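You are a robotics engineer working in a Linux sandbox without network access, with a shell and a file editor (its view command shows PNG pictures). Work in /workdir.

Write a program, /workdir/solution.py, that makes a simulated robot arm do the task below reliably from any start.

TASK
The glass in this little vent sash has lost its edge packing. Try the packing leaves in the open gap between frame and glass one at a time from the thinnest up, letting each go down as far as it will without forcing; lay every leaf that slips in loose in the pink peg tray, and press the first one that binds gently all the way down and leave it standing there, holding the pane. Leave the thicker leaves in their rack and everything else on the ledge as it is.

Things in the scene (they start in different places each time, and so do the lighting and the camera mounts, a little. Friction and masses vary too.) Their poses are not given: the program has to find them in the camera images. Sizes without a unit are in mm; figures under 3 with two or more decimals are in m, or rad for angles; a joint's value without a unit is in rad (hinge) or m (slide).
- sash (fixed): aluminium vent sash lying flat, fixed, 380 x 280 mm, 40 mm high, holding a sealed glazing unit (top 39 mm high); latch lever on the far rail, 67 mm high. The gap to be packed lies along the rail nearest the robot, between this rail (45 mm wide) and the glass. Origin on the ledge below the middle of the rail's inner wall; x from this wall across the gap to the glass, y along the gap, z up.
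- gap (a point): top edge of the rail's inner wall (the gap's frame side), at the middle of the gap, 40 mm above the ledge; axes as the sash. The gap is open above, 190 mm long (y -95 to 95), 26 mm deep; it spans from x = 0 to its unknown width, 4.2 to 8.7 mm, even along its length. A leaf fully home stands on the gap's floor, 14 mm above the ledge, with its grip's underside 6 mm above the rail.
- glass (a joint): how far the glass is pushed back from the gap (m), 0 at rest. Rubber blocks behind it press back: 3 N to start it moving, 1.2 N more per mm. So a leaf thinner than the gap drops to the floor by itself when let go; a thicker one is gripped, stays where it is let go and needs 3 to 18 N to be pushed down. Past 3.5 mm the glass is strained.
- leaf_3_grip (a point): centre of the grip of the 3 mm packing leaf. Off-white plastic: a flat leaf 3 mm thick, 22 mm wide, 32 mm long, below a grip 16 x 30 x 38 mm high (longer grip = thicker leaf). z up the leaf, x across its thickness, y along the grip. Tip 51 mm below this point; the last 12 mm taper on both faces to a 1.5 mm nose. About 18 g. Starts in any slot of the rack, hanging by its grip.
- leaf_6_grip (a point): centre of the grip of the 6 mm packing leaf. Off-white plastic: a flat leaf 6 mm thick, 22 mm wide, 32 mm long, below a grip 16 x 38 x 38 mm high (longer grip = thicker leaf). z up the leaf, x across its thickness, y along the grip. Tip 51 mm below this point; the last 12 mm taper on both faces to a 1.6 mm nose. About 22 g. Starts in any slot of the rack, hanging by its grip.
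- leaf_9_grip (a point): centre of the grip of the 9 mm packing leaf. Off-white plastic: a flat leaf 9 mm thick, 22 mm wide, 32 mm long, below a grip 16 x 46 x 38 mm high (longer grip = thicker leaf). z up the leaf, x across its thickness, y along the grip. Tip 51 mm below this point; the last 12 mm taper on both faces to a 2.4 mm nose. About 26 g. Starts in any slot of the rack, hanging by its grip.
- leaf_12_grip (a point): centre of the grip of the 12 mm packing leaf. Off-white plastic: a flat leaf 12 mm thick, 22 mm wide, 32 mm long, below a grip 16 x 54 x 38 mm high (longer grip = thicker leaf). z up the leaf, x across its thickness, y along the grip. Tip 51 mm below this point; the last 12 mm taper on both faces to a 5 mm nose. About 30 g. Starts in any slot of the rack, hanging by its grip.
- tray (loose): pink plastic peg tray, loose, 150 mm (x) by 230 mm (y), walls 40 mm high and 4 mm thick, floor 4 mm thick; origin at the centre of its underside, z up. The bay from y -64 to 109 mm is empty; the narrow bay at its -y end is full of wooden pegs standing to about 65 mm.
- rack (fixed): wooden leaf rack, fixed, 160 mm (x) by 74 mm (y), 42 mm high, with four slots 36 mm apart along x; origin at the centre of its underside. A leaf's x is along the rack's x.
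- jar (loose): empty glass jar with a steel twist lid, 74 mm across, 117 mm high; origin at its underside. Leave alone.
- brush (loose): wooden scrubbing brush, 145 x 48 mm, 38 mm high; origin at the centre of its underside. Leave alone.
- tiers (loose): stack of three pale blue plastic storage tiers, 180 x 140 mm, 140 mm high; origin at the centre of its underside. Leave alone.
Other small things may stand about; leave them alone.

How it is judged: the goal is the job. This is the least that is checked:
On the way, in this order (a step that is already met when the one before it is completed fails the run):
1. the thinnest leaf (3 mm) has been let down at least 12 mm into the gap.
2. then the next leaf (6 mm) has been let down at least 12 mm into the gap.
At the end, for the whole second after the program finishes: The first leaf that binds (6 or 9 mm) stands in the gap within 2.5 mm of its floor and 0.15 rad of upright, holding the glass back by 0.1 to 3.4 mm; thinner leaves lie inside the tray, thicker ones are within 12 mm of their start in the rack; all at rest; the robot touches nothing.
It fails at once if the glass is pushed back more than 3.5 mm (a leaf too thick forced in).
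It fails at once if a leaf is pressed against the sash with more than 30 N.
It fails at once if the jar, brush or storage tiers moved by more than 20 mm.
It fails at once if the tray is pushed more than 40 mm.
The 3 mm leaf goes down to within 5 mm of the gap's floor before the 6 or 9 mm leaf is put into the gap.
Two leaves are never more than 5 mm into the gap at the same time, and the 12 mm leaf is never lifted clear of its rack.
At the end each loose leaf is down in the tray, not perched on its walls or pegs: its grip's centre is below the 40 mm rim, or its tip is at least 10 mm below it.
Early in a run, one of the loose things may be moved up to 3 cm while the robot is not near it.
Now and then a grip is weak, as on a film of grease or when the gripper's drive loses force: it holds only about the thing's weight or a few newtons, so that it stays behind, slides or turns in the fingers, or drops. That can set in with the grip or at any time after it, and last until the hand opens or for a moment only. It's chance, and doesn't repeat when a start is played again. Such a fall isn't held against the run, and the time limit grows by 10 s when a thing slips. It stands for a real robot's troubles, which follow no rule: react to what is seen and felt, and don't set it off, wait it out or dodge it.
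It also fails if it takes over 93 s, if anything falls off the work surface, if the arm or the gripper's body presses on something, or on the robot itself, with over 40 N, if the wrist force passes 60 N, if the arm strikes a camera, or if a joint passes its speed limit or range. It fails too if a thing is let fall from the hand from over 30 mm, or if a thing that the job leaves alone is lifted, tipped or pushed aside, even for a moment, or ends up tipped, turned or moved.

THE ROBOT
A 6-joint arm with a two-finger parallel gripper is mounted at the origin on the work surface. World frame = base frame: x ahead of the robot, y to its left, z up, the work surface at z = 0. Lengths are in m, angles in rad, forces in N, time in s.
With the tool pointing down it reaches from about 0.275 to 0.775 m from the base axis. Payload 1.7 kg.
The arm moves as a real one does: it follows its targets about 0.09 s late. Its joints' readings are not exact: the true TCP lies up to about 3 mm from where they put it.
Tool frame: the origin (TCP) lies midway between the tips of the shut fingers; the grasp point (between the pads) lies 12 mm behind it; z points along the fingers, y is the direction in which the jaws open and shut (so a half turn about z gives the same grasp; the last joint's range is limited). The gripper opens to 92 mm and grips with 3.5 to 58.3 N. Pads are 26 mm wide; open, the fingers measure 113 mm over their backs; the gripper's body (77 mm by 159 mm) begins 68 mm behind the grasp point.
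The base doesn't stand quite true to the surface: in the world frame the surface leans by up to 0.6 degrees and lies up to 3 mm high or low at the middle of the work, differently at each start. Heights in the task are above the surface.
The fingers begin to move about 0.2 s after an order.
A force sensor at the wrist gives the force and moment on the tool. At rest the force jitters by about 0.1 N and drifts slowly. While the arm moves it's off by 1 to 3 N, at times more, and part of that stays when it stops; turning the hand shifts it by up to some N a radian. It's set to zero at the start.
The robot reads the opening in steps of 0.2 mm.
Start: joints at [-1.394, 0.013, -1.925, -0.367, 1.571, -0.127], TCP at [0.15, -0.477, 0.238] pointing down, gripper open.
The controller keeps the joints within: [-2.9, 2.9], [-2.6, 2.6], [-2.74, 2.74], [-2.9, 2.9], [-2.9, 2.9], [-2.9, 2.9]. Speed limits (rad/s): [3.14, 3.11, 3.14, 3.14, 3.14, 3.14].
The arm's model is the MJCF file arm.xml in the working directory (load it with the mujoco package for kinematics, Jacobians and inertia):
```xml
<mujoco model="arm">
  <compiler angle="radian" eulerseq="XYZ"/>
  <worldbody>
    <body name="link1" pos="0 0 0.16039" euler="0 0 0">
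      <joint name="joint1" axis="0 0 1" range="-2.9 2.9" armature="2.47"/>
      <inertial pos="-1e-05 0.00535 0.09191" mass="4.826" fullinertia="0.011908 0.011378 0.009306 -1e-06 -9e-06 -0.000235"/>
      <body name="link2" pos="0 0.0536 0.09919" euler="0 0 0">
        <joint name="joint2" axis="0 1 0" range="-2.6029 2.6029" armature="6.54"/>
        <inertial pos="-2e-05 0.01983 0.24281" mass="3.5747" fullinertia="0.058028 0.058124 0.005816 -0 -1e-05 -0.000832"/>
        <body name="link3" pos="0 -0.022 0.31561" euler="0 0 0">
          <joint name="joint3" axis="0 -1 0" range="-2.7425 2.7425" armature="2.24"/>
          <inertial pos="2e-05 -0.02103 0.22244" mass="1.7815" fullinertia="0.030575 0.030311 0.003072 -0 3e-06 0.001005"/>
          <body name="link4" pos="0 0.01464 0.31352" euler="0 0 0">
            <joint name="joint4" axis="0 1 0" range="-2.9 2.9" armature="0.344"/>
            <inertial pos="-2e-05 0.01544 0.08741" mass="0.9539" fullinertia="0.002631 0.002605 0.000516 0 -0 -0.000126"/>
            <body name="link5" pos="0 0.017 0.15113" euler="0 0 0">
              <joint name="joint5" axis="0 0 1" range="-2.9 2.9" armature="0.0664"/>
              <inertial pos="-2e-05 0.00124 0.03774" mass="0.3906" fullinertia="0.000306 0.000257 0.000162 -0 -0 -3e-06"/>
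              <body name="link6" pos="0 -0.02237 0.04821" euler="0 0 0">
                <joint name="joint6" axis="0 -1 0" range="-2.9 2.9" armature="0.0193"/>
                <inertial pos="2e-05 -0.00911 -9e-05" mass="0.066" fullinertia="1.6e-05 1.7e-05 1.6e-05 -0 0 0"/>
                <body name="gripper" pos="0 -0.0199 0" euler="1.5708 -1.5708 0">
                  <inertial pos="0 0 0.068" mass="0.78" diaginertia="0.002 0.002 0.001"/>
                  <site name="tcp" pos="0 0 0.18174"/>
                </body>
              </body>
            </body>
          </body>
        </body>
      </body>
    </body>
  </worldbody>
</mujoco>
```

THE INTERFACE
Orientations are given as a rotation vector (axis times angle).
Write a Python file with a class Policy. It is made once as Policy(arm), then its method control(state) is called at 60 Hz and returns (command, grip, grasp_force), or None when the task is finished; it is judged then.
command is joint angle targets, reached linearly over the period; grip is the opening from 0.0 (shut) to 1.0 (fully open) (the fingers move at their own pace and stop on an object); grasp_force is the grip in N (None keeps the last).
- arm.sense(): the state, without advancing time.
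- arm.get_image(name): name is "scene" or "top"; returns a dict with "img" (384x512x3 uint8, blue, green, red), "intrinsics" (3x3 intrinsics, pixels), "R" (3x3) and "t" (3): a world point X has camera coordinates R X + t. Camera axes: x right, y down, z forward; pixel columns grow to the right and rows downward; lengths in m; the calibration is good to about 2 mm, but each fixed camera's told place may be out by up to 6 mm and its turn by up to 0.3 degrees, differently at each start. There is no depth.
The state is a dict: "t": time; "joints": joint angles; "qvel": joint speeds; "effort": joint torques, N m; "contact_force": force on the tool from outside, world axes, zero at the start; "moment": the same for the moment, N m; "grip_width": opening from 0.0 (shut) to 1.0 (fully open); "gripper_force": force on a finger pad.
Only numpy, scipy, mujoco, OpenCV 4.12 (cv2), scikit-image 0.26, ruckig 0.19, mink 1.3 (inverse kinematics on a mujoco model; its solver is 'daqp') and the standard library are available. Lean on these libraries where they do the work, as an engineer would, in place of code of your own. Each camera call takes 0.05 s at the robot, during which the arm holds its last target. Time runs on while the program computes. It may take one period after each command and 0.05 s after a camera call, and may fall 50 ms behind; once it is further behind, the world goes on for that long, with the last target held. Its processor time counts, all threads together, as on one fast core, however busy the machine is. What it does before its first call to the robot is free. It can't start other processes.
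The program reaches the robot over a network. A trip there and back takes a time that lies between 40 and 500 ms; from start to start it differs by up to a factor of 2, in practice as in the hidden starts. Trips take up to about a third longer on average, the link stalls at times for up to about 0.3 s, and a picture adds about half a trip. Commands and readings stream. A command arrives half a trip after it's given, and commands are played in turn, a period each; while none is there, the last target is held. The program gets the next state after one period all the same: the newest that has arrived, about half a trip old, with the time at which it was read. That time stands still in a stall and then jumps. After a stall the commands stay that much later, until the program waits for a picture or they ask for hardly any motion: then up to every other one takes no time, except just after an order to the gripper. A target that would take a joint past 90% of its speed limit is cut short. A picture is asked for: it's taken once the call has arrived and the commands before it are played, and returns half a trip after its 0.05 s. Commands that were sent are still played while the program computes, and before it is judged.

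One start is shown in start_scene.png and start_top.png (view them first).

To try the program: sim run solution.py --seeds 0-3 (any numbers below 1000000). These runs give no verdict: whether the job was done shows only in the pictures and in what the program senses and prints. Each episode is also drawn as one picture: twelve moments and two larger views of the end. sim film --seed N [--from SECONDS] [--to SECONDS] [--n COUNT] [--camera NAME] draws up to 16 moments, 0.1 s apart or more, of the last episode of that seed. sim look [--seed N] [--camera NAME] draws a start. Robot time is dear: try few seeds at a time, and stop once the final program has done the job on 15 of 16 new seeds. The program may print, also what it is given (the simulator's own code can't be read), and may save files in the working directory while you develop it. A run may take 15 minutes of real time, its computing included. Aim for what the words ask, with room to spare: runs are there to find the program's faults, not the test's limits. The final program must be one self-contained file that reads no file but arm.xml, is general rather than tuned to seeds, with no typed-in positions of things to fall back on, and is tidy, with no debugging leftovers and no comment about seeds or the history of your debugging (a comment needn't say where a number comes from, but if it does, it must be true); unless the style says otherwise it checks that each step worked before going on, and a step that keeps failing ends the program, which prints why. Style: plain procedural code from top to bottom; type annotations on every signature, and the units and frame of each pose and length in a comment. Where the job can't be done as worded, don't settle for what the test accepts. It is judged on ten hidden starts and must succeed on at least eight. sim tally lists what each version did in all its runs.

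View /workdir/start_scene.png

View /workdir/start_top.png

```bash
cd /workdir; ls -la; cat arm.xml; sim --help; sim run --help; sim look --help; sim film --help; nproc
```

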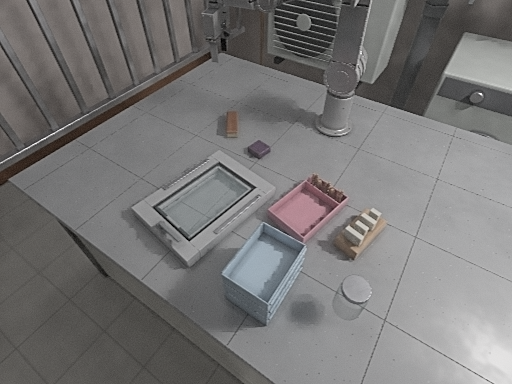

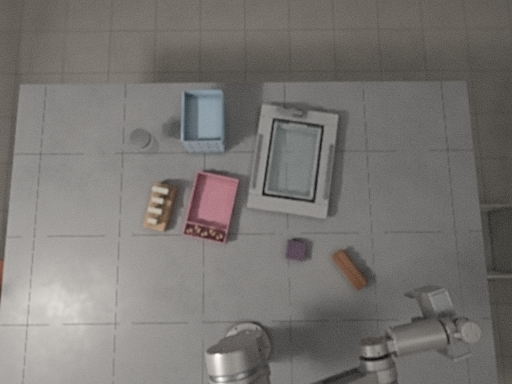

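```text
total 560
drwxr-xr-x  3 agent agent   4096 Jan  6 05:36 .
drwxr-xr-x 23 root  root    4096 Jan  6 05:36 ..
-rw-r--r--  1 agent agent   2080 Jan  1  1970 arm.xml
drwxr-xr-x  2 agent agent   4096 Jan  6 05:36 pics
-rw-r--r--  1 agent agent 287567 Jan  1  1970 start_scene.png
-rw-r--r--  1 agent agent 265696 Jan  1  1970 start_top.png
<mujoco model="arm">
  <compiler angle="radian" eulerseq="XYZ"/>
  <worldbody>
    <body name="link1" pos="0 0 0.16039" euler="0 0 0">
      <joint name="joint1" axis="0 0 1" range="-2.9 2.9" armature="2.47"/>
      <inertial pos="-1e-05 0.00535 0.09191" mass="4.826" fullinertia="0.011908 0.011378 0.009306 -1e-06 -9e-06 -0.000235"/>
      <body name="link2" pos="0 0.0536 0.09919" euler="0 0 0">
        <joint name="joint2" axis="0 1 0" range="-2.6029 2.6029" armature="6.54"/>
        <inertial pos="-2e-05 0.01983 0.24281" mass="3.5747" fullinertia="0.058028 0.058124 0.005816 -0 -1e-05 -0.000832"/>
        <body name="link3" pos="0 -0.022 0.31561" euler="0 0 0">
          <joint name="joint3" axis="0 -1 0" range="-2.7425 2.7425" armature="2.24"/>
          <inertial pos="2e-05 -0.02103 0.22244" mass="1.7815" fullinertia="0.030575 0.030311 0.003072 -0 3e-06 0.001005"/>
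          <body name="link4" pos="0 0.01464 0.31352" euler="0 0 0">
            <joint name="joint4" axis="0 1 0" range="-2.9 2.9" armature="0.344"/>
            <inertial pos="-2e-05 0.01544 0.08741" mass="0.9539" fullinertia="0.002631 0.002605 0.000516 0 -0 -0.000126"/>
            <body name="link5" pos="0 0.017 0.15113" euler="0 0 0">
              <joint name="joint5" axis="0 0 1" range="-2.9 2.9" armature="0.0664"/>
              <inertial pos="-2e-05 0.00124 0.03774" mass="0.3906" fullinertia="0.000306 0.000257 0.000162 -0 -0 -3e-06"/>
              <body name="link6" pos="0 -0.02237 0.04821" euler="0 0 0">
                <joint name="joint6" axis="0 -1 0" range="-2.9 2.9" armature="0.0193"/>
                <inertial pos="2e-05 -0.00911 -9e-05" mass="0.066" fullinertia="1.6e-05 1.7e-05 1.6e-05 -0 0 0"/>
                <body name="gripper" pos="0 -0.0199 0" euler="1.5708 -1.5708 0">
                  <inertial pos="0 0 0.068" mass="0.78" diaginertia="0.002 0.002 0.001"/>
                  <site name="tcp" pos="0 0 0.18174"/>
                </body>
              </body>
            </body>
          </body>
        </body>
      </body>
    </body>
  </worldbody>
</mujoco>usage: sim [-h] {run,look,film,tally} ...

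positional arguments:
  {run,look,film,tally}

options:
  -h, --help            show this help message and exit
usage: sim run [-h] [--seeds SEEDS] [--film] program

positional arguments:
  program

options:
  -h, --help     show this help message and exit
  --seeds SEEDS
  --film
usage: sim look [-h] [--seed SEED] [--camera CAMERA]

options:
  -h, --help       show this help message and exit
  --seed SEED
  --camera CAMERA
usage: sim film [-h] [--seed SEED] [--from START] [--to STOP] [--n N]
                [--camera CAMERA]

options:
  -h, --help       show this help message and exit
  --seed SEED
  --from START
  --to STOP
  --n N
  --camera CAMERA
4
```

```bash
cd /workdir; mkdir -p data; cat > grab.py <<'E'
import numpy as np, pickle, time, os
class Policy:
    def __init__(s, arm):
        s.arm=arm
        st=arm.sense()
        ims={n:[arm.get_image(n) for _ in range(3)] for n in ('top','scene')}
        st2=arm.sense()
        print(st, st2['t'])
        for n in ims: print(n, ims[n][0]['intrinsics'], ims[n][0]['R'], -ims[n][0]['R'].T@ims[n][0]['t'])
        pickle.dump(ims, open('/workdir/data/g_%d.pkl'%(time.time()*1000),'wb'))
    def control(s, state): return None
E
time sim run grab.py --seeds 0-3; ls data pics; sim look --seed 5; sim tally
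```

```text
seed 0: ran (2.21 s)
  peaks (forces smoothed over 0.04 s; joint_speed as a share of its limit): {'wrist_N': 0.01, 'joint_speed': 0.0}
  printed:
    {'t': 0.0, 'joints': array([-1.39381896,  0.01328229, -1.92597778, -0.36719513,  1.57080041,
           -0.12685249]), 'qvel': array([ 0.00163873, -0.00106679, -0.003141  , -0.0007669 , -0.00318321,
           -0.00043678]), 'effort': array([-2.57626554e-03, -1.71496186e+01,  1.31197252e+01, -3.20871225e+00,
           -8.17355176e-03,  1.43577624e-02]), 'contact_force': array([0., 0., 0.]), 'moment': array([-6.36332366e-05, -8.95339968e-04,  5.41600458e-04]), 'gripper_force': 0.0, 'grip_width': 1.0006090928866653} 0.8833
    top [[360.60182614   0.         253.55847106]
     [  0.         360.60182614 191.09278847]
     [  0.           0.           1.        ]] [[-0.00730574 -0.99996528 -0.00400822]
     [-0.9854989   0.00787946 -0.16949879]
     [ 0.16952449  0.00271179 -0.98552224]] [ 0.33179539 -0.03748233  1.26918013]
    scene [[304.6141023    0.         257.10018647]
     [  0.         304.6141023  185.66835136]
     [  0.           0.           1.        ]] [[-0.54647894  0.83737985  0.01248019]
     [ 0.64135434  0.42804153 -0.63674567]
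     [-0.53854004 -0.33996388 -0.77097289]] [1.05759296 0.31871161 0.82565587]
seed 1: ran (2.08 s)
  peaks (forces smoothed over 0.04 s; joint_speed as a share of its limit): {'wrist_N': 0.03, 'joint_speed': 0.0}
  printed:
    {'t': 0.0, 'joints': array([-1.39379978,  0.01330773, -1.92600213, -0.36721914,  1.57080532,
           -0.12678741]), 'qvel': array([-5.65228430e-04,  6.84807578e-04, -2.99656975e-03, -3.34293403e-05,
            3.65983359e-03,  3.10329146e-03]), 'effort': array([  0.14684796, -13.35122889,  15.52457473,  -3.19989828,
             0.03928993,   0.03357999]), 'contact_force': array([0., 0., 0.]), 'moment': array([0.0103775 , 0.00691793, 0.00391036]), 'gripper_force': 0.0, 'grip_width': 1.0006090928866653} 0.7583
    top [[360.60182614   0.         253.55847106]
     [  0.         360.60182614 191.09278847]
     [  0.           0.           1.        ]] [[-1.99106774e-02 -9.99794273e-01 -3.86984754e-03]
     [-9.85352759e-01  2.02784492e-02 -1.69318415e-01]
     [ 1.69362056e-01  4.41920611e-04 -9.85553803e-01]] [ 0.32474288 -0.01913912  1.28921606]
    scene [[304.6141023    0.         257.10018647]
     [  0.         304.6141023  185.66835136]
     [  0.           0.           1.        ]] [[-0.50892019  0.86075556  0.01000546]
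     [ 0.64977336  0.39174928 -0.65140393]
     [-0.56461919 -0.32501133 -0.75866515]] [1.0666975  0.30231492 0.77806644]
seed 2: ran (2.01 s)
  peaks (forces smoothed over 0.04 s; joint_speed as a share of its limit): {'wrist_N': 0.03, 'joint_speed': 0.0}
  printed:
    {'t': 0.0, 'joints': array([-1.39376024,  0.01330586, -1.92598715, -0.36719687,  1.57078085,
           -0.12676775]), 'qvel': array([-0.0011831 , -0.00151088,  0.00234551,  0.00099131,  0.00233337,
           -0.00280827]), 'effort': array([-3.73170705e-02, -1.32925085e+01,  1.55358606e+01, -3.21081380e+00,
           -6.70240633e-03, -2.60389869e-02]), 'contact_force': array([0., 0., 0.]), 'moment': array([-0.00015931,  0.00150762,  0.00113689]), 'gripper_force': 0.0, 'grip_width': 1.0006090928866653} 0.6833
    top [[360.60182614   0.         253.55847106]
     [  0.         360.60182614 191.09278847]
     [  0.           0.           1.        ]] [[ 0.01437592 -0.99971495  0.01906194]
     [-0.98441161 -0.0174928  -0.17500793]
     [ 0.17529149 -0.01624889 -0.98438248]] [ 0.32322571 -0.01185736  1.29204625]
    scene [[304.6141023    0.         257.10018647]
     [  0.         304.6141023  185.66835136]
     [  0.           0.           1.        ]] [[-0.54334536  0.83944908 -0.01005273]
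     [ 0.64369133  0.40889159 -0.6468919 ]
     [-0.53892234 -0.35795657 -0.76251545]] [1.07533037 0.32385064 0.80971126]
seed 3: ran (1.99 s)
  peaks (forces smoothed over 0.04 s; joint_speed as a share of its limit): {'wrist_N': 0.01, 'joint_speed': 0.0}
  printed:
    {'t': 0.0, 'joints': array([-1.393781  ,  0.01330366, -1.92602085, -0.36720003,  1.57084208,
           -0.1268004 ]), 'qvel': array([-0.00169156,  0.00177938,  0.00054848,  0.00189339, -0.00078308,
           -0.00189338]), 'effort': array([-1.41035947e-01, -1.34320761e+01,  1.30901806e+01, -3.16581590e+00,
            4.10054894e-03, -5.34248043e-03]), 'contact_force': array([0., 0., 0.]), 'moment': array([-0.00816963,  0.00127959,  0.00622791]), 'gripper_force': 0.0, 'grip_width': 1.0006090928866653} 0.6667
    top [[360.60182614   0.         253.55847106]
     [  0.         360.60182614 191.09278847]
     [  0.           0.           1.        ]] [[ 0.02326023 -0.99969216 -0.00863359]
     [-0.9876419  -0.02163928 -0.15522634]
     [ 0.15499173  0.01213749 -0.9878412 ]] [ 0.3257091  -0.02340659  1.289486  ]
    scene [[304.6141023    0.         257.10018647]
     [  0.         304.6141023  185.66835136]
     [  0.           0.           1.        ]] [[-0.53476428  0.84495516 -0.00882796]
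     [ 0.65396576  0.40722763 -0.63756917]
     [-0.53512237 -0.3467224  -0.77034254]] [1.06793872 0.31168662 0.81219083]
4 run
data:
g_1799213796050.pkl
g_1799213796257.pkl
g_1799213796332.pkl
g_1799213796559.pkl

pics:
picture: /workdir/pics/look_1.png
version 1, grab.py: 4 runs, on seeds 0-3; peak wrist force 0 N, highest fall 0 mm, largest shift of a thing to be left alone 0 mm
The program as it stands hasn't run.

real	0m4.899s
user	0m0.029s
sys	0m0.000s
```

```bash
cd /workdir; cat > v.py <<'E'
import pickle,glob,cv2,numpy as np
fs=sorted(glob.glob('data/g_*.pkl'))
rows=[]
for f in fs:
    d=pickle.load(open(f,'rb'))
    rows.append(np.hstack([d['top'][0]['img'],d['scene'][0]['img']]))
    for n in d: print(n,np.std(d[n][0]['img'].astype(float)-d[n][1]['img'])/2**.5)
cv2.imwrite('pics/a.png',np.vstack(rows))
E
python3 v.py
```

View /workdir/pics/a.png

View /workdir/pics/look_1.png

```text
top 2.7398799895762096
scene 2.2521920895152454
top 2.626224182357911
scene 2.335526975737908
top 3.0117365277286083
scene 2.3339918054887248
top 2.8089242894146844
scene 2.265808273363159
```

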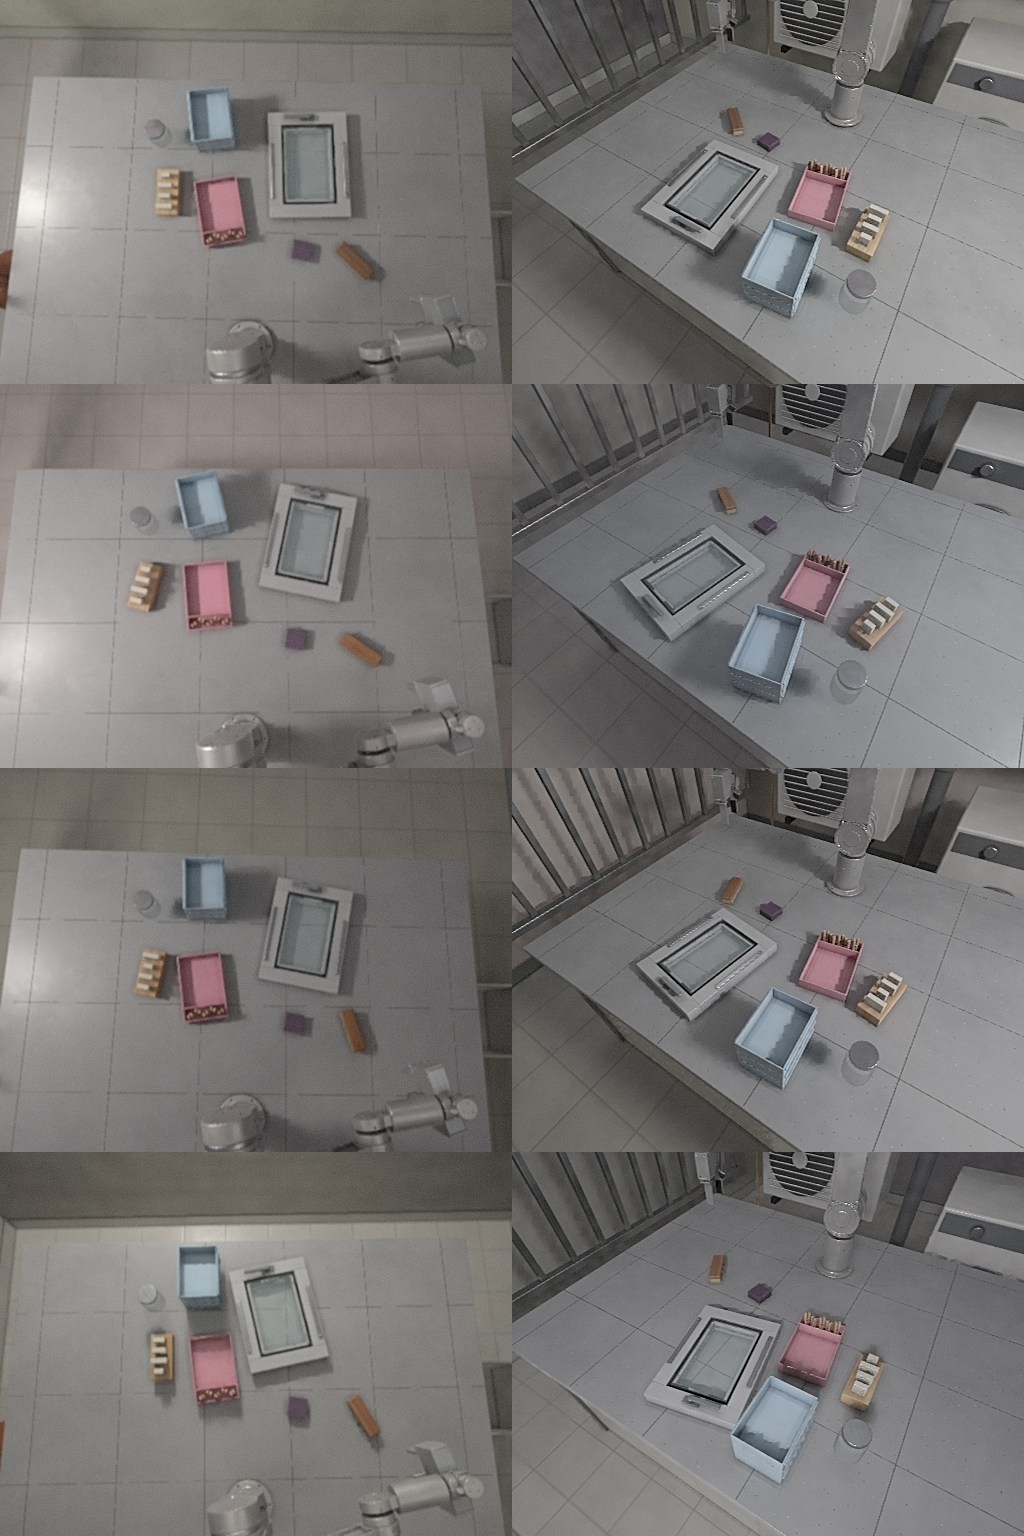

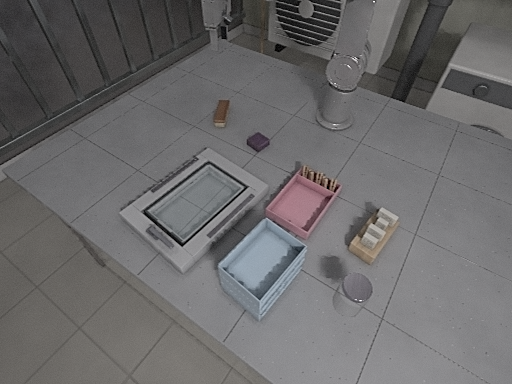

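```bash
cd /workdir; cat > v.py <<'E'
import pickle,glob,cv2,numpy as np
fs=sorted(glob.glob('data/g_*.pkl'))
def rect(im,c,z,half,res):
    n=int(2*half/res)
    u,v=np.meshgrid(np.arange(n),np.arange(n))
    X=np.stack([c[0]+half-v*res,c[1]+half-u*res,z+0*u],-1)
    P=(X@im['R'].T+im['t'])@im['intrinsics'].T
    return cv2.remap(im['img'],(P[...,0]/P[...,2]).astype('f'),(P[...,1]/P[...,2]).astype('f'),cv2.INTER_CUBIC)
rows=[];rows2=[]
for f in fs:
    d=pickle.load(open(f,'rb'))
    for n in d: d[n][0]['img']=np.mean([i['img'] for i in d[n]],0).astype('uint8')
    rows.append(np.hstack([rect(d[n][0],(.62,-.2),.04,.26,.0007) for n in d]))
    rows2.append(np.vstack([rect(d[n][0],(.52,.3),.08,.14,.0006) for n in d]))
cv2.imwrite('pics/a.png',np.vstack(rows[:2]))
cv2.imwrite('pics/b.png',np.hstack(rows2))
E
python3 v.py
```

View /workdir/pics/a.png

View /workdir/pics/b.png

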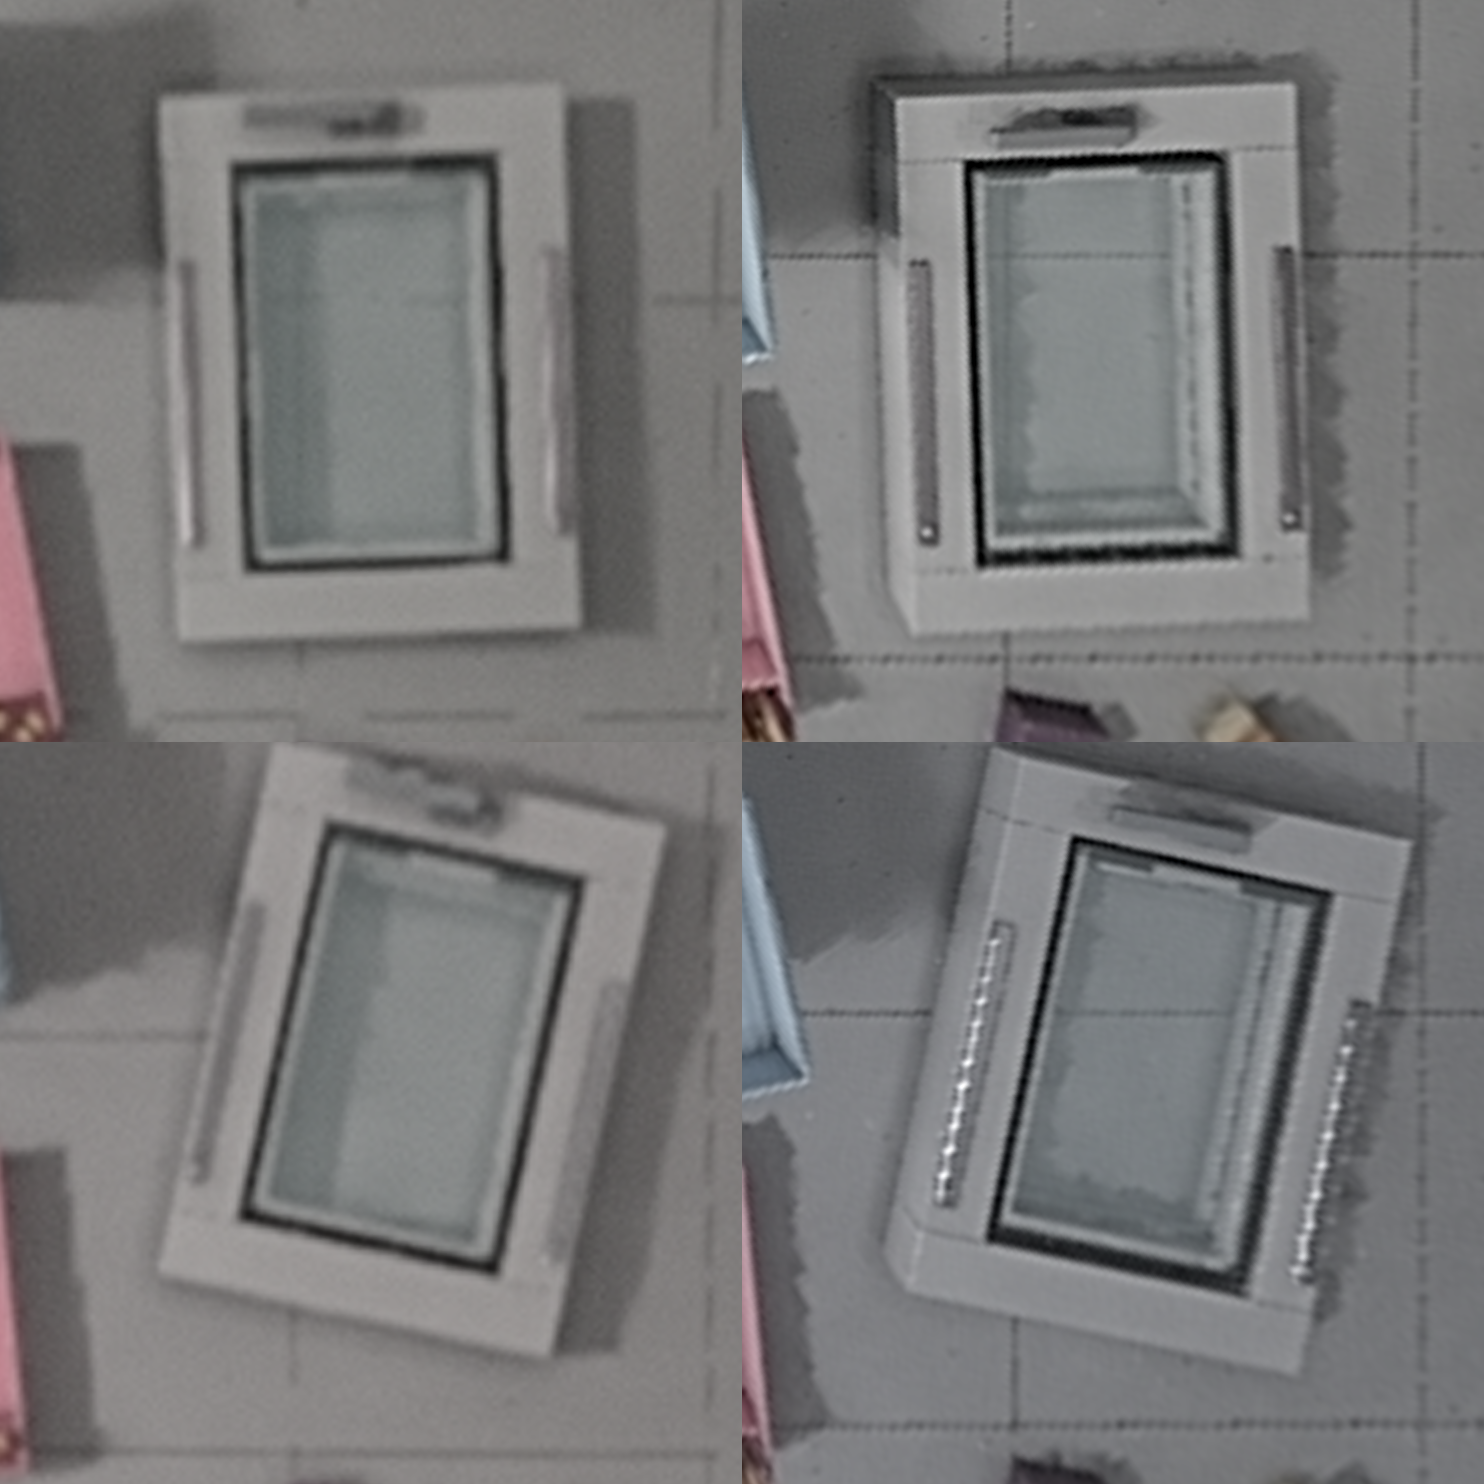

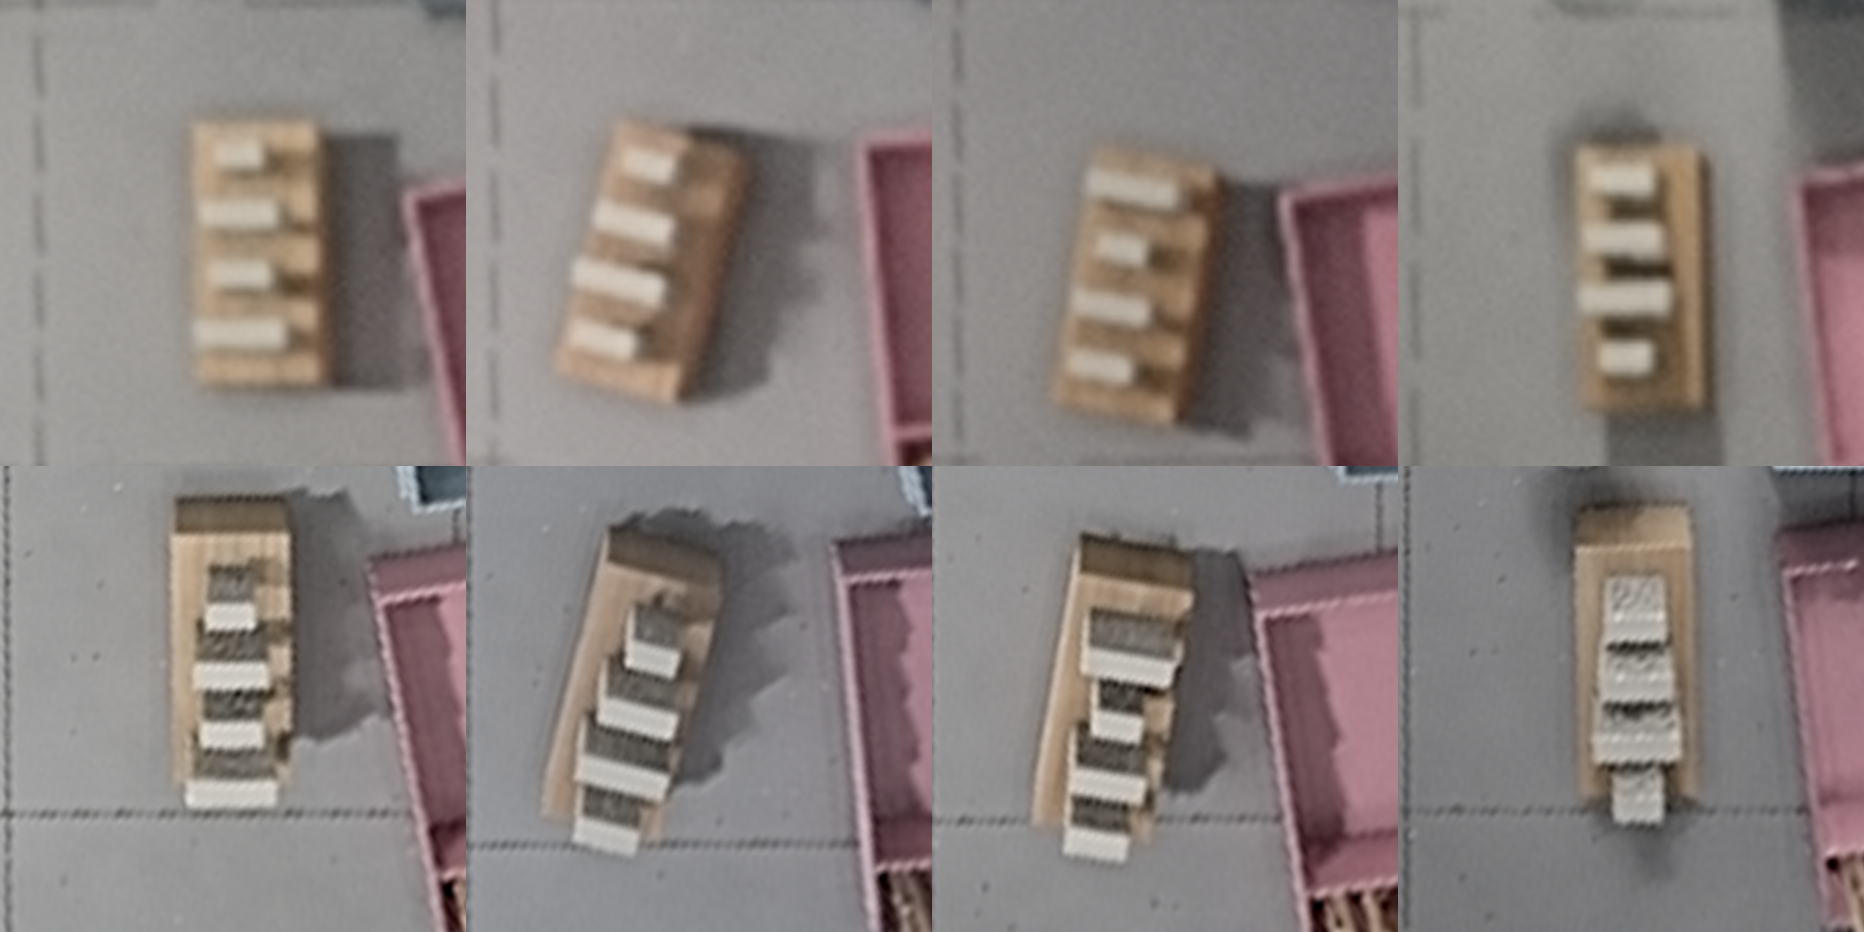

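```bash
cd /workdir; sed -i 's/^        print(st.*/        print(st2["t"])/; /for n in ims: print/d' grab.py; sim run grab.py --seeds 4-15 | grep -A1 printed | grep -v printed | tr '\n' ' '; cat > v.py <<'E'
import pickle,glob,cv2,numpy as np
fs=sorted(glob.glob('data/g_*.pkl'))[4:]
ims=[pickle.load(open(f,'rb')) for f in fs]
c=[cv2.resize(d['top'][0]['img'][60:320,90:420],None,fx=1.4,fy=1.4,interpolation=cv2.INTER_CUBIC) for d in ims]
cv2.imwrite('pics/a.png',np.vstack([np.hstack(c[i*4:i*4+4]) for i in range(3)]))
E
python3 v.py
```

View /workdir/pics/a.png

```text
    0.6667 --     0.8333 --     0.75 --     0.75 --     0.9083 --     0.7083 --     0.675 --     0.7917 --     0.875 --     0.7667 --     0.8 --     0.7
```

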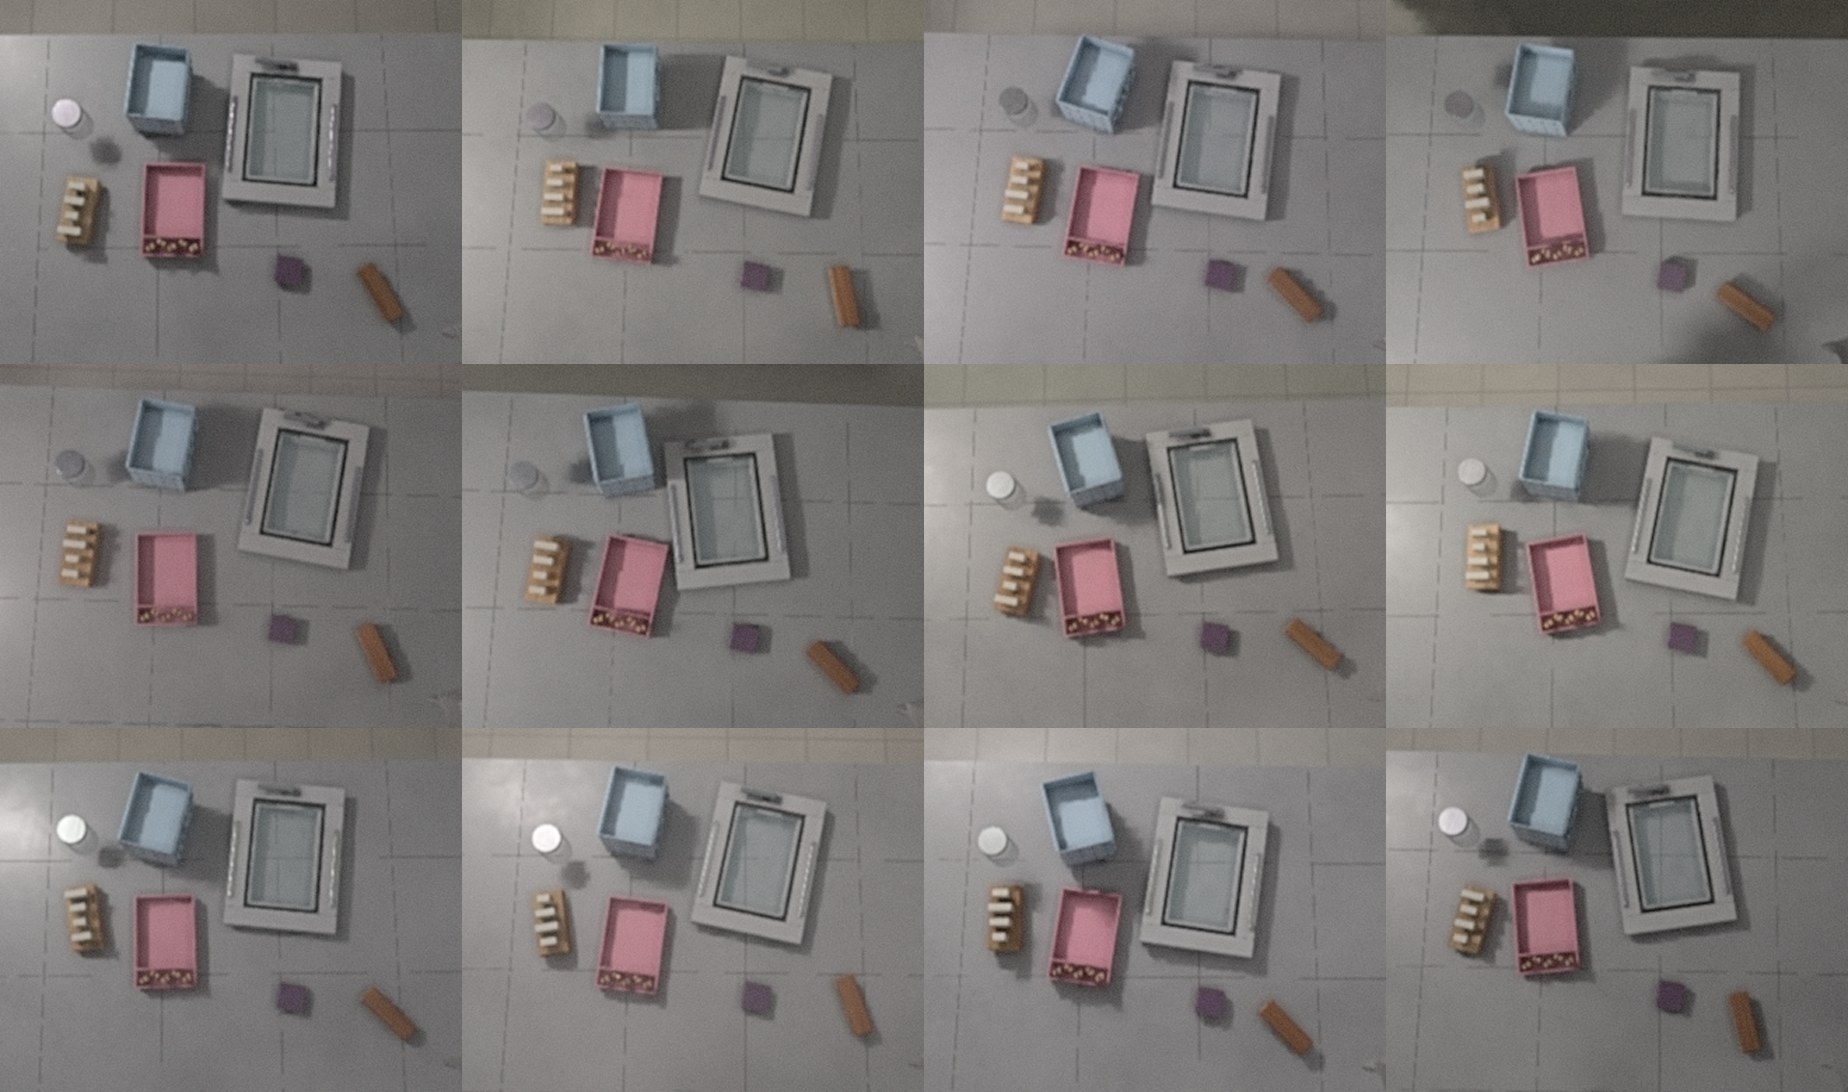

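```bash
cd /workdir; cat > vis.py <<'E'
import cv2, numpy as np, itertools
from scipy import ndimage, optimize
cv2.setNumThreads(1)
LEDGE=(0.15,1.0,-0.7,0.7)
def project(view,pts):
    p=(pts@view['R'].T+view['t'])@view['intrinsics'].T
    return p[...,:2]/p[...,2:]
def sample(view,feature,pts):
    uv=project(view,pts)
    return ndimage.map_coordinates(feature,[uv[...,1],uv[...,0]],order=1,mode='nearest')
def place(pose,local):
    c,s=np.cos(pose[2]),np.sin(pose[2])
    return np.asarray(local)@np.array([[c,s,0],[-s,c,0],[0,0,1]])+[pose[0],pose[1],0]
def pattern(patches,z):
    pts,ws=[],[]
    for x,y,lx,ly,w in patches:
        gx,gy=[((np.arange(n)+.5)/n-.5)*l for l in (lx,ly) for n in [max(1,round(l/.002))]]
        g=np.stack(np.meshgrid(x+gx,y+gy,[z]),-1).reshape(-1,3)
        pts.append(g); ws.append(np.full(len(g),w/len(g)))
    return np.vstack(pts),np.concatenate(ws)
def outline(lx,ly,t,w):
    k=w/(2*(lx+ly))
    return [(0,s*ly/2,lx,t,k*lx) for s in(-1,1)]+[(s*lx/2,0,t,ly,k*ly) for s in(-1,1)]
def search(view,layers,step=.004):
    z=layers[0][1][0][0,2]
    gx,gy=np.arange(*LEDGE[:2],step),np.arange(*LEDGE[2:],step)
    grid=np.stack(np.meshgrid(gx,gy,[z],indexing='ij'),-1)[:,:,0]
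    maps=[sample(view,f,grid) for f,_ in layers]
    best=(-np.inf,None)
    for yaw in np.arange(-np.pi/2,np.pi/2,.06):
        sc=0
        for m,(_,(pts,w)) in zip(maps,layers):
            ij=np.round(place((0,0,yaw),pts)[:,:2]/step).astype(int); h=np.abs(ij).max(0)
            k=np.zeros(2*h+1,'f'); np.add.at(k,tuple((ij+h).T),w)
            sc=sc+cv2.filter2D(m,-1,k)
        i,j=np.unravel_index(sc.argmax(),sc.shape)
        if sc[i,j]>best[0]: best=(sc[i,j],np.array([gx[i],gy[j],yaw]))
    return best[1]
def refine(view,layers,pose):
    f=lambda p:-sum(sample(view,ft,place(p,pts))@w for ft,(pts,w) in layers)
    r=optimize.minimize(f,pose,method='Nelder-Mead',options=dict(initial_simplex=pose+np.vstack([np.zeros(3),np.diag([.004,.004,.03])]),xatol=2e-4,fatol=1e-3))
    return r.x,-r.fun
def features(view):
    im=view['img'].astype('f')+1; b,g,r=cv2.split(im); gray=im.mean(2)
    ref=np.median(im[100:300,100:400].reshape(-1,3)[::7],0); b,g,r=b/ref[0],g/ref[1],r/ref[2]
    s=(b+g+r)/3
    dark=cv2.morphologyEx(np.log(s),cv2.MORPH_BLACKHAT,np.ones((7,7)))
    wood=np.clip((np.minimum(g,r)-b)/s,0,.3)/.3
    pink=np.clip((np.minimum(r-g,r-b,)-np.maximum(g-b,0)*2)/s,0,.25)/.25
    return dict(dark=dark,wood=wood,pink=pink,light=b)
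SASH=pattern(outline(.282,.180,.004,1),.04)
SLOTS=(np.arange(4)-1.5)*.036
BARS=pattern([(x,0,.012,.028,.25) for x in SLOTS]+[(x+s*.018,0,.010,.028,-.125) for x in SLOTS for s in(-1,1)],.08)
WOOD=pattern([(0,0,.15,.07,1)],.08)
def find_sash(view,F,guess=None):
    L=[(F['dark'],SASH)]
    return refine(view,L,search(view,L) if guess is None else guess)
def find_rack(view,F):
    L=[(np.minimum(F['light'],1.6),BARS),(F['wood'],WOOD)]
    pose=search(view,L)
    pose,sc=refine(view,L[:1],pose)
    ys=np.arange(-.045,.045,.0005)
    for it in range(2):
        ends=[]
        for x in SLOTS:
            g=np.stack(np.meshgrid(x+np.linspace(-.004,.004,5),ys,[.08]),-1)[:,:,0]
            p=sample(view,F['light'],place(pose,g)).mean(1)
            d=ndimage.gaussian_filter1d(p,3,order=1)
            m=len(ys)//2
            ends.append((ys[d[:m].argmax()],ys[m+d[m:].argmin()]))
        ends=np.array(ends)
        a,b=np.polyfit(SLOTS,ends.mean(1),1)
        pose=np.r_[place(pose,[0,b,0])[:2],pose[2]+a]
    return pose,sc,np.diff(ends)[:,0],ends.mean(1)
TRAY=pattern(outline(.224,.144,.006,1)+outline(.240,.160,.008,-1),.04)
def find_tray(view,F):
    L=[(F['pink'],TRAY)]
    return refine(view,L,search(view,L))
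if __name__=='__main__':
    import pickle,glob,time
    np.set_printoptions(precision=4,suppress=True,linewidth=200)
    out=[]
    for f in sorted(glob.glob('data/g_*.pkl')):
        d=pickle.load(open(f,'rb')); v=d['top'][0]; s=d['scene'][0]
        v['img']=np.mean([i['img'] for i in d['top'][:2]],0)
        t=time.time();F=features(v); a=find_sash(v,F); b=find_sash(s,features(s),a[0]); r=find_rack(v,F); tr=find_tray(v,F)
        print('%.2f'%(time.time()-t),a[0],'%.2f %.2f'%(a[1],b[1]),(b[0]-a[0])*1e3,r[0],'%.2f'%r[1],r[2]*1e3,r[3]*1e3,'%.2f'%tr[1])
        im=cv2.resize(v['img'].astype('uint8'),None,fx=3,fy=3,interpolation=cv2.INTER_CUBIC)
        def box(p,x,lx,ly,z):
            q=project(v,place(p,np.array([[x+i*lx/2,j*ly/2,z] for i,j in((1,1),(1,-1),(-1,-1),(-1,1))])))
            cv2.polylines(im,[np.round((q+.5)*3-.5).astype('int32')],True,(0,255,0),1)
        box(a[0],0,.38,.28,.04); box(tr[0],0,.23,.15,.04); box(r[0],0,.16,.074,.042)
        for x,l in zip(SLOTS,r[2]): box(r[0],x,.016,l,.08)
        out.append(im[290:780,370:1070])
    cv2.imwrite('pics/a.png',np.vstack([np.hstack(out[i*3:i*3+3]) for i in range(3)]))
    cv2.imwrite('pics/b.png',np.hstack([F[k]*200 for k in ('dark','wood','pink')]))
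E
python3 vis.py
```

View /workdir/pics/a.png

```text
0.94 [ 0.6254 -0.199   0.0361] 0.85 2.05 [ 2.5004  7.0176 -3.0926] [0.5154 0.2969 0.0045] 0.38 [56.  38.  47.5 28.5] [ 0.   -1.    0.75 -0.75] 0.43
0.92 [ 0.6666 -0.2281 -0.2168] 0.83 1.44 [-11.311   -3.0929   4.7675] [ 0.5088  0.3446 -0.2593] 0.46 [40.  56.  48.  30.5] [ 0.    0.    0.   -0.25] 0.43
0.89 [ 0.6433 -0.2207 -0.1813] 0.84 1.92 [-5.4168  8.7402 -0.4423] [ 0.4941  0.3296 -0.1816] 0.53 [39.5 48.  30.5 55. ] [-0.25  0.5  -0.75  0.5 ] 0.41
0.88 [ 0.6485 -0.1047  0.198 ] 0.76 2.28 [10.0823 -5.7046  2.1696] [0.4995 0.3059 0.0553] 0.79 [31.5 54.5 47.  45.5] [ 0.25 -0.75 -1.    0.75] 0.43
0.87 [ 0.6722 -0.168  -0.0977] 0.82 2.06 [ 6.9987 -1.0761  8.2928] [ 0.4742  0.3445 -0.13  ] 0.71 [55.  30.5 48.  39.5] [ 0.5  -0.25  0.    0.25] 0.42
0.86 [ 0.6791 -0.2058 -0.1901] 0.80 1.72 [ 2.1063 -0.4154 12.89  ] [ 0.5215  0.3214 -0.0187] 0.47 [55.5 46.5 38.  28.5] [-0.25  0.25  0.    0.25] 0.43
0.87 [ 0.6613 -0.1663 -0.1188] 0.83 1.89 [-2.6834  3.2525 -4.6379] [ 0.516   0.3171 -0.1101] 0.44 [48.5 55.5 42.5 29. ] [-0.25 -0.25  0.75 -0.5 ] 0.44
0.86 [ 0.6579 -0.2018 -0.0519] 0.69 2.04 [5.1869 2.5035 0.7778] [0.5078 0.2989 0.1756] 0.57 [31.  55.5 39.  48. ] [0.   0.25 0.   0.  ] 0.39
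0.87 [ 0.684  -0.2253 -0.1572] 0.78 1.27 [4.1718 5.9208 4.9421] [ 0.4979  0.3429 -0.0868] 0.55 [38. 31. 56. 46.] [0. 0. 0. 0.] 0.42
0.90 [ 0.6437 -0.1247  0.1243] 0.82 1.59 [4.896  3.6665 1.2921] [ 0.4785  0.3165 -0.1262] 0.56 [39.  31.  46.5 54.5] [ 0.    0.   -0.25 -0.25] 0.43
0.95 [ 0.6875 -0.1761  0.1207] 0.83 2.02 [-7.9232  3.9384  3.1951] [ 0.4799  0.3186 -0.2183] 0.68 [55. 31. 47. 38.] [0. 0. 0. 0.] 0.42
0.84 [ 0.6181 -0.2087 -0.2064] 0.80 2.17 [ 7.2548 -0.7652 -0.5591] [0.5195 0.3248 0.0095] 0.47 [55. 46. 28. 37.] [ 0.   0.  -1.   0.5] 0.42
0.84 [ 0.684  -0.1636 -0.1054] 0.76 2.17 [-5.5924 -0.4727 -2.6469] [0.5301 0.3476 0.1627] 0.73 [47.5 31.  39.  54.5] [-0.25  0.   -0.5   0.25] 0.41
0.84 [ 0.6647 -0.1791 -0.199 ] 0.69 1.77 [ 1.016   1.677  -3.2742] [0.4964 0.3462 0.1801] 0.70 [39.5 56.  46.5 30. ] [-0.25  0.5  -0.25  0.  ] 0.40
0.85 [ 0.6369 -0.1607 -0.1458] 0.88 1.85 [ 0.8558 -1.1439 -2.0233] [0.5247 0.3402 0.0245] 0.89 [30.5 47.  54.5 38. ] [-0.25  0.    0.25  0.  ] 0.42
0.84 [ 0.6754 -0.1617  0.161 ] 0.92 1.13 [ 1.426   0.555  -2.8884] [ 0.4947  0.3284 -0.2123] 0.75 [32.5 46.  39.  55. ] [0.25 0.   0.   0.  ] 0.42
[ WARN:0@14.615] global loadsave.cpp:1063 imwrite_ Unsupported depth image for selected encoder is fallbacked to CV_8U.
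```

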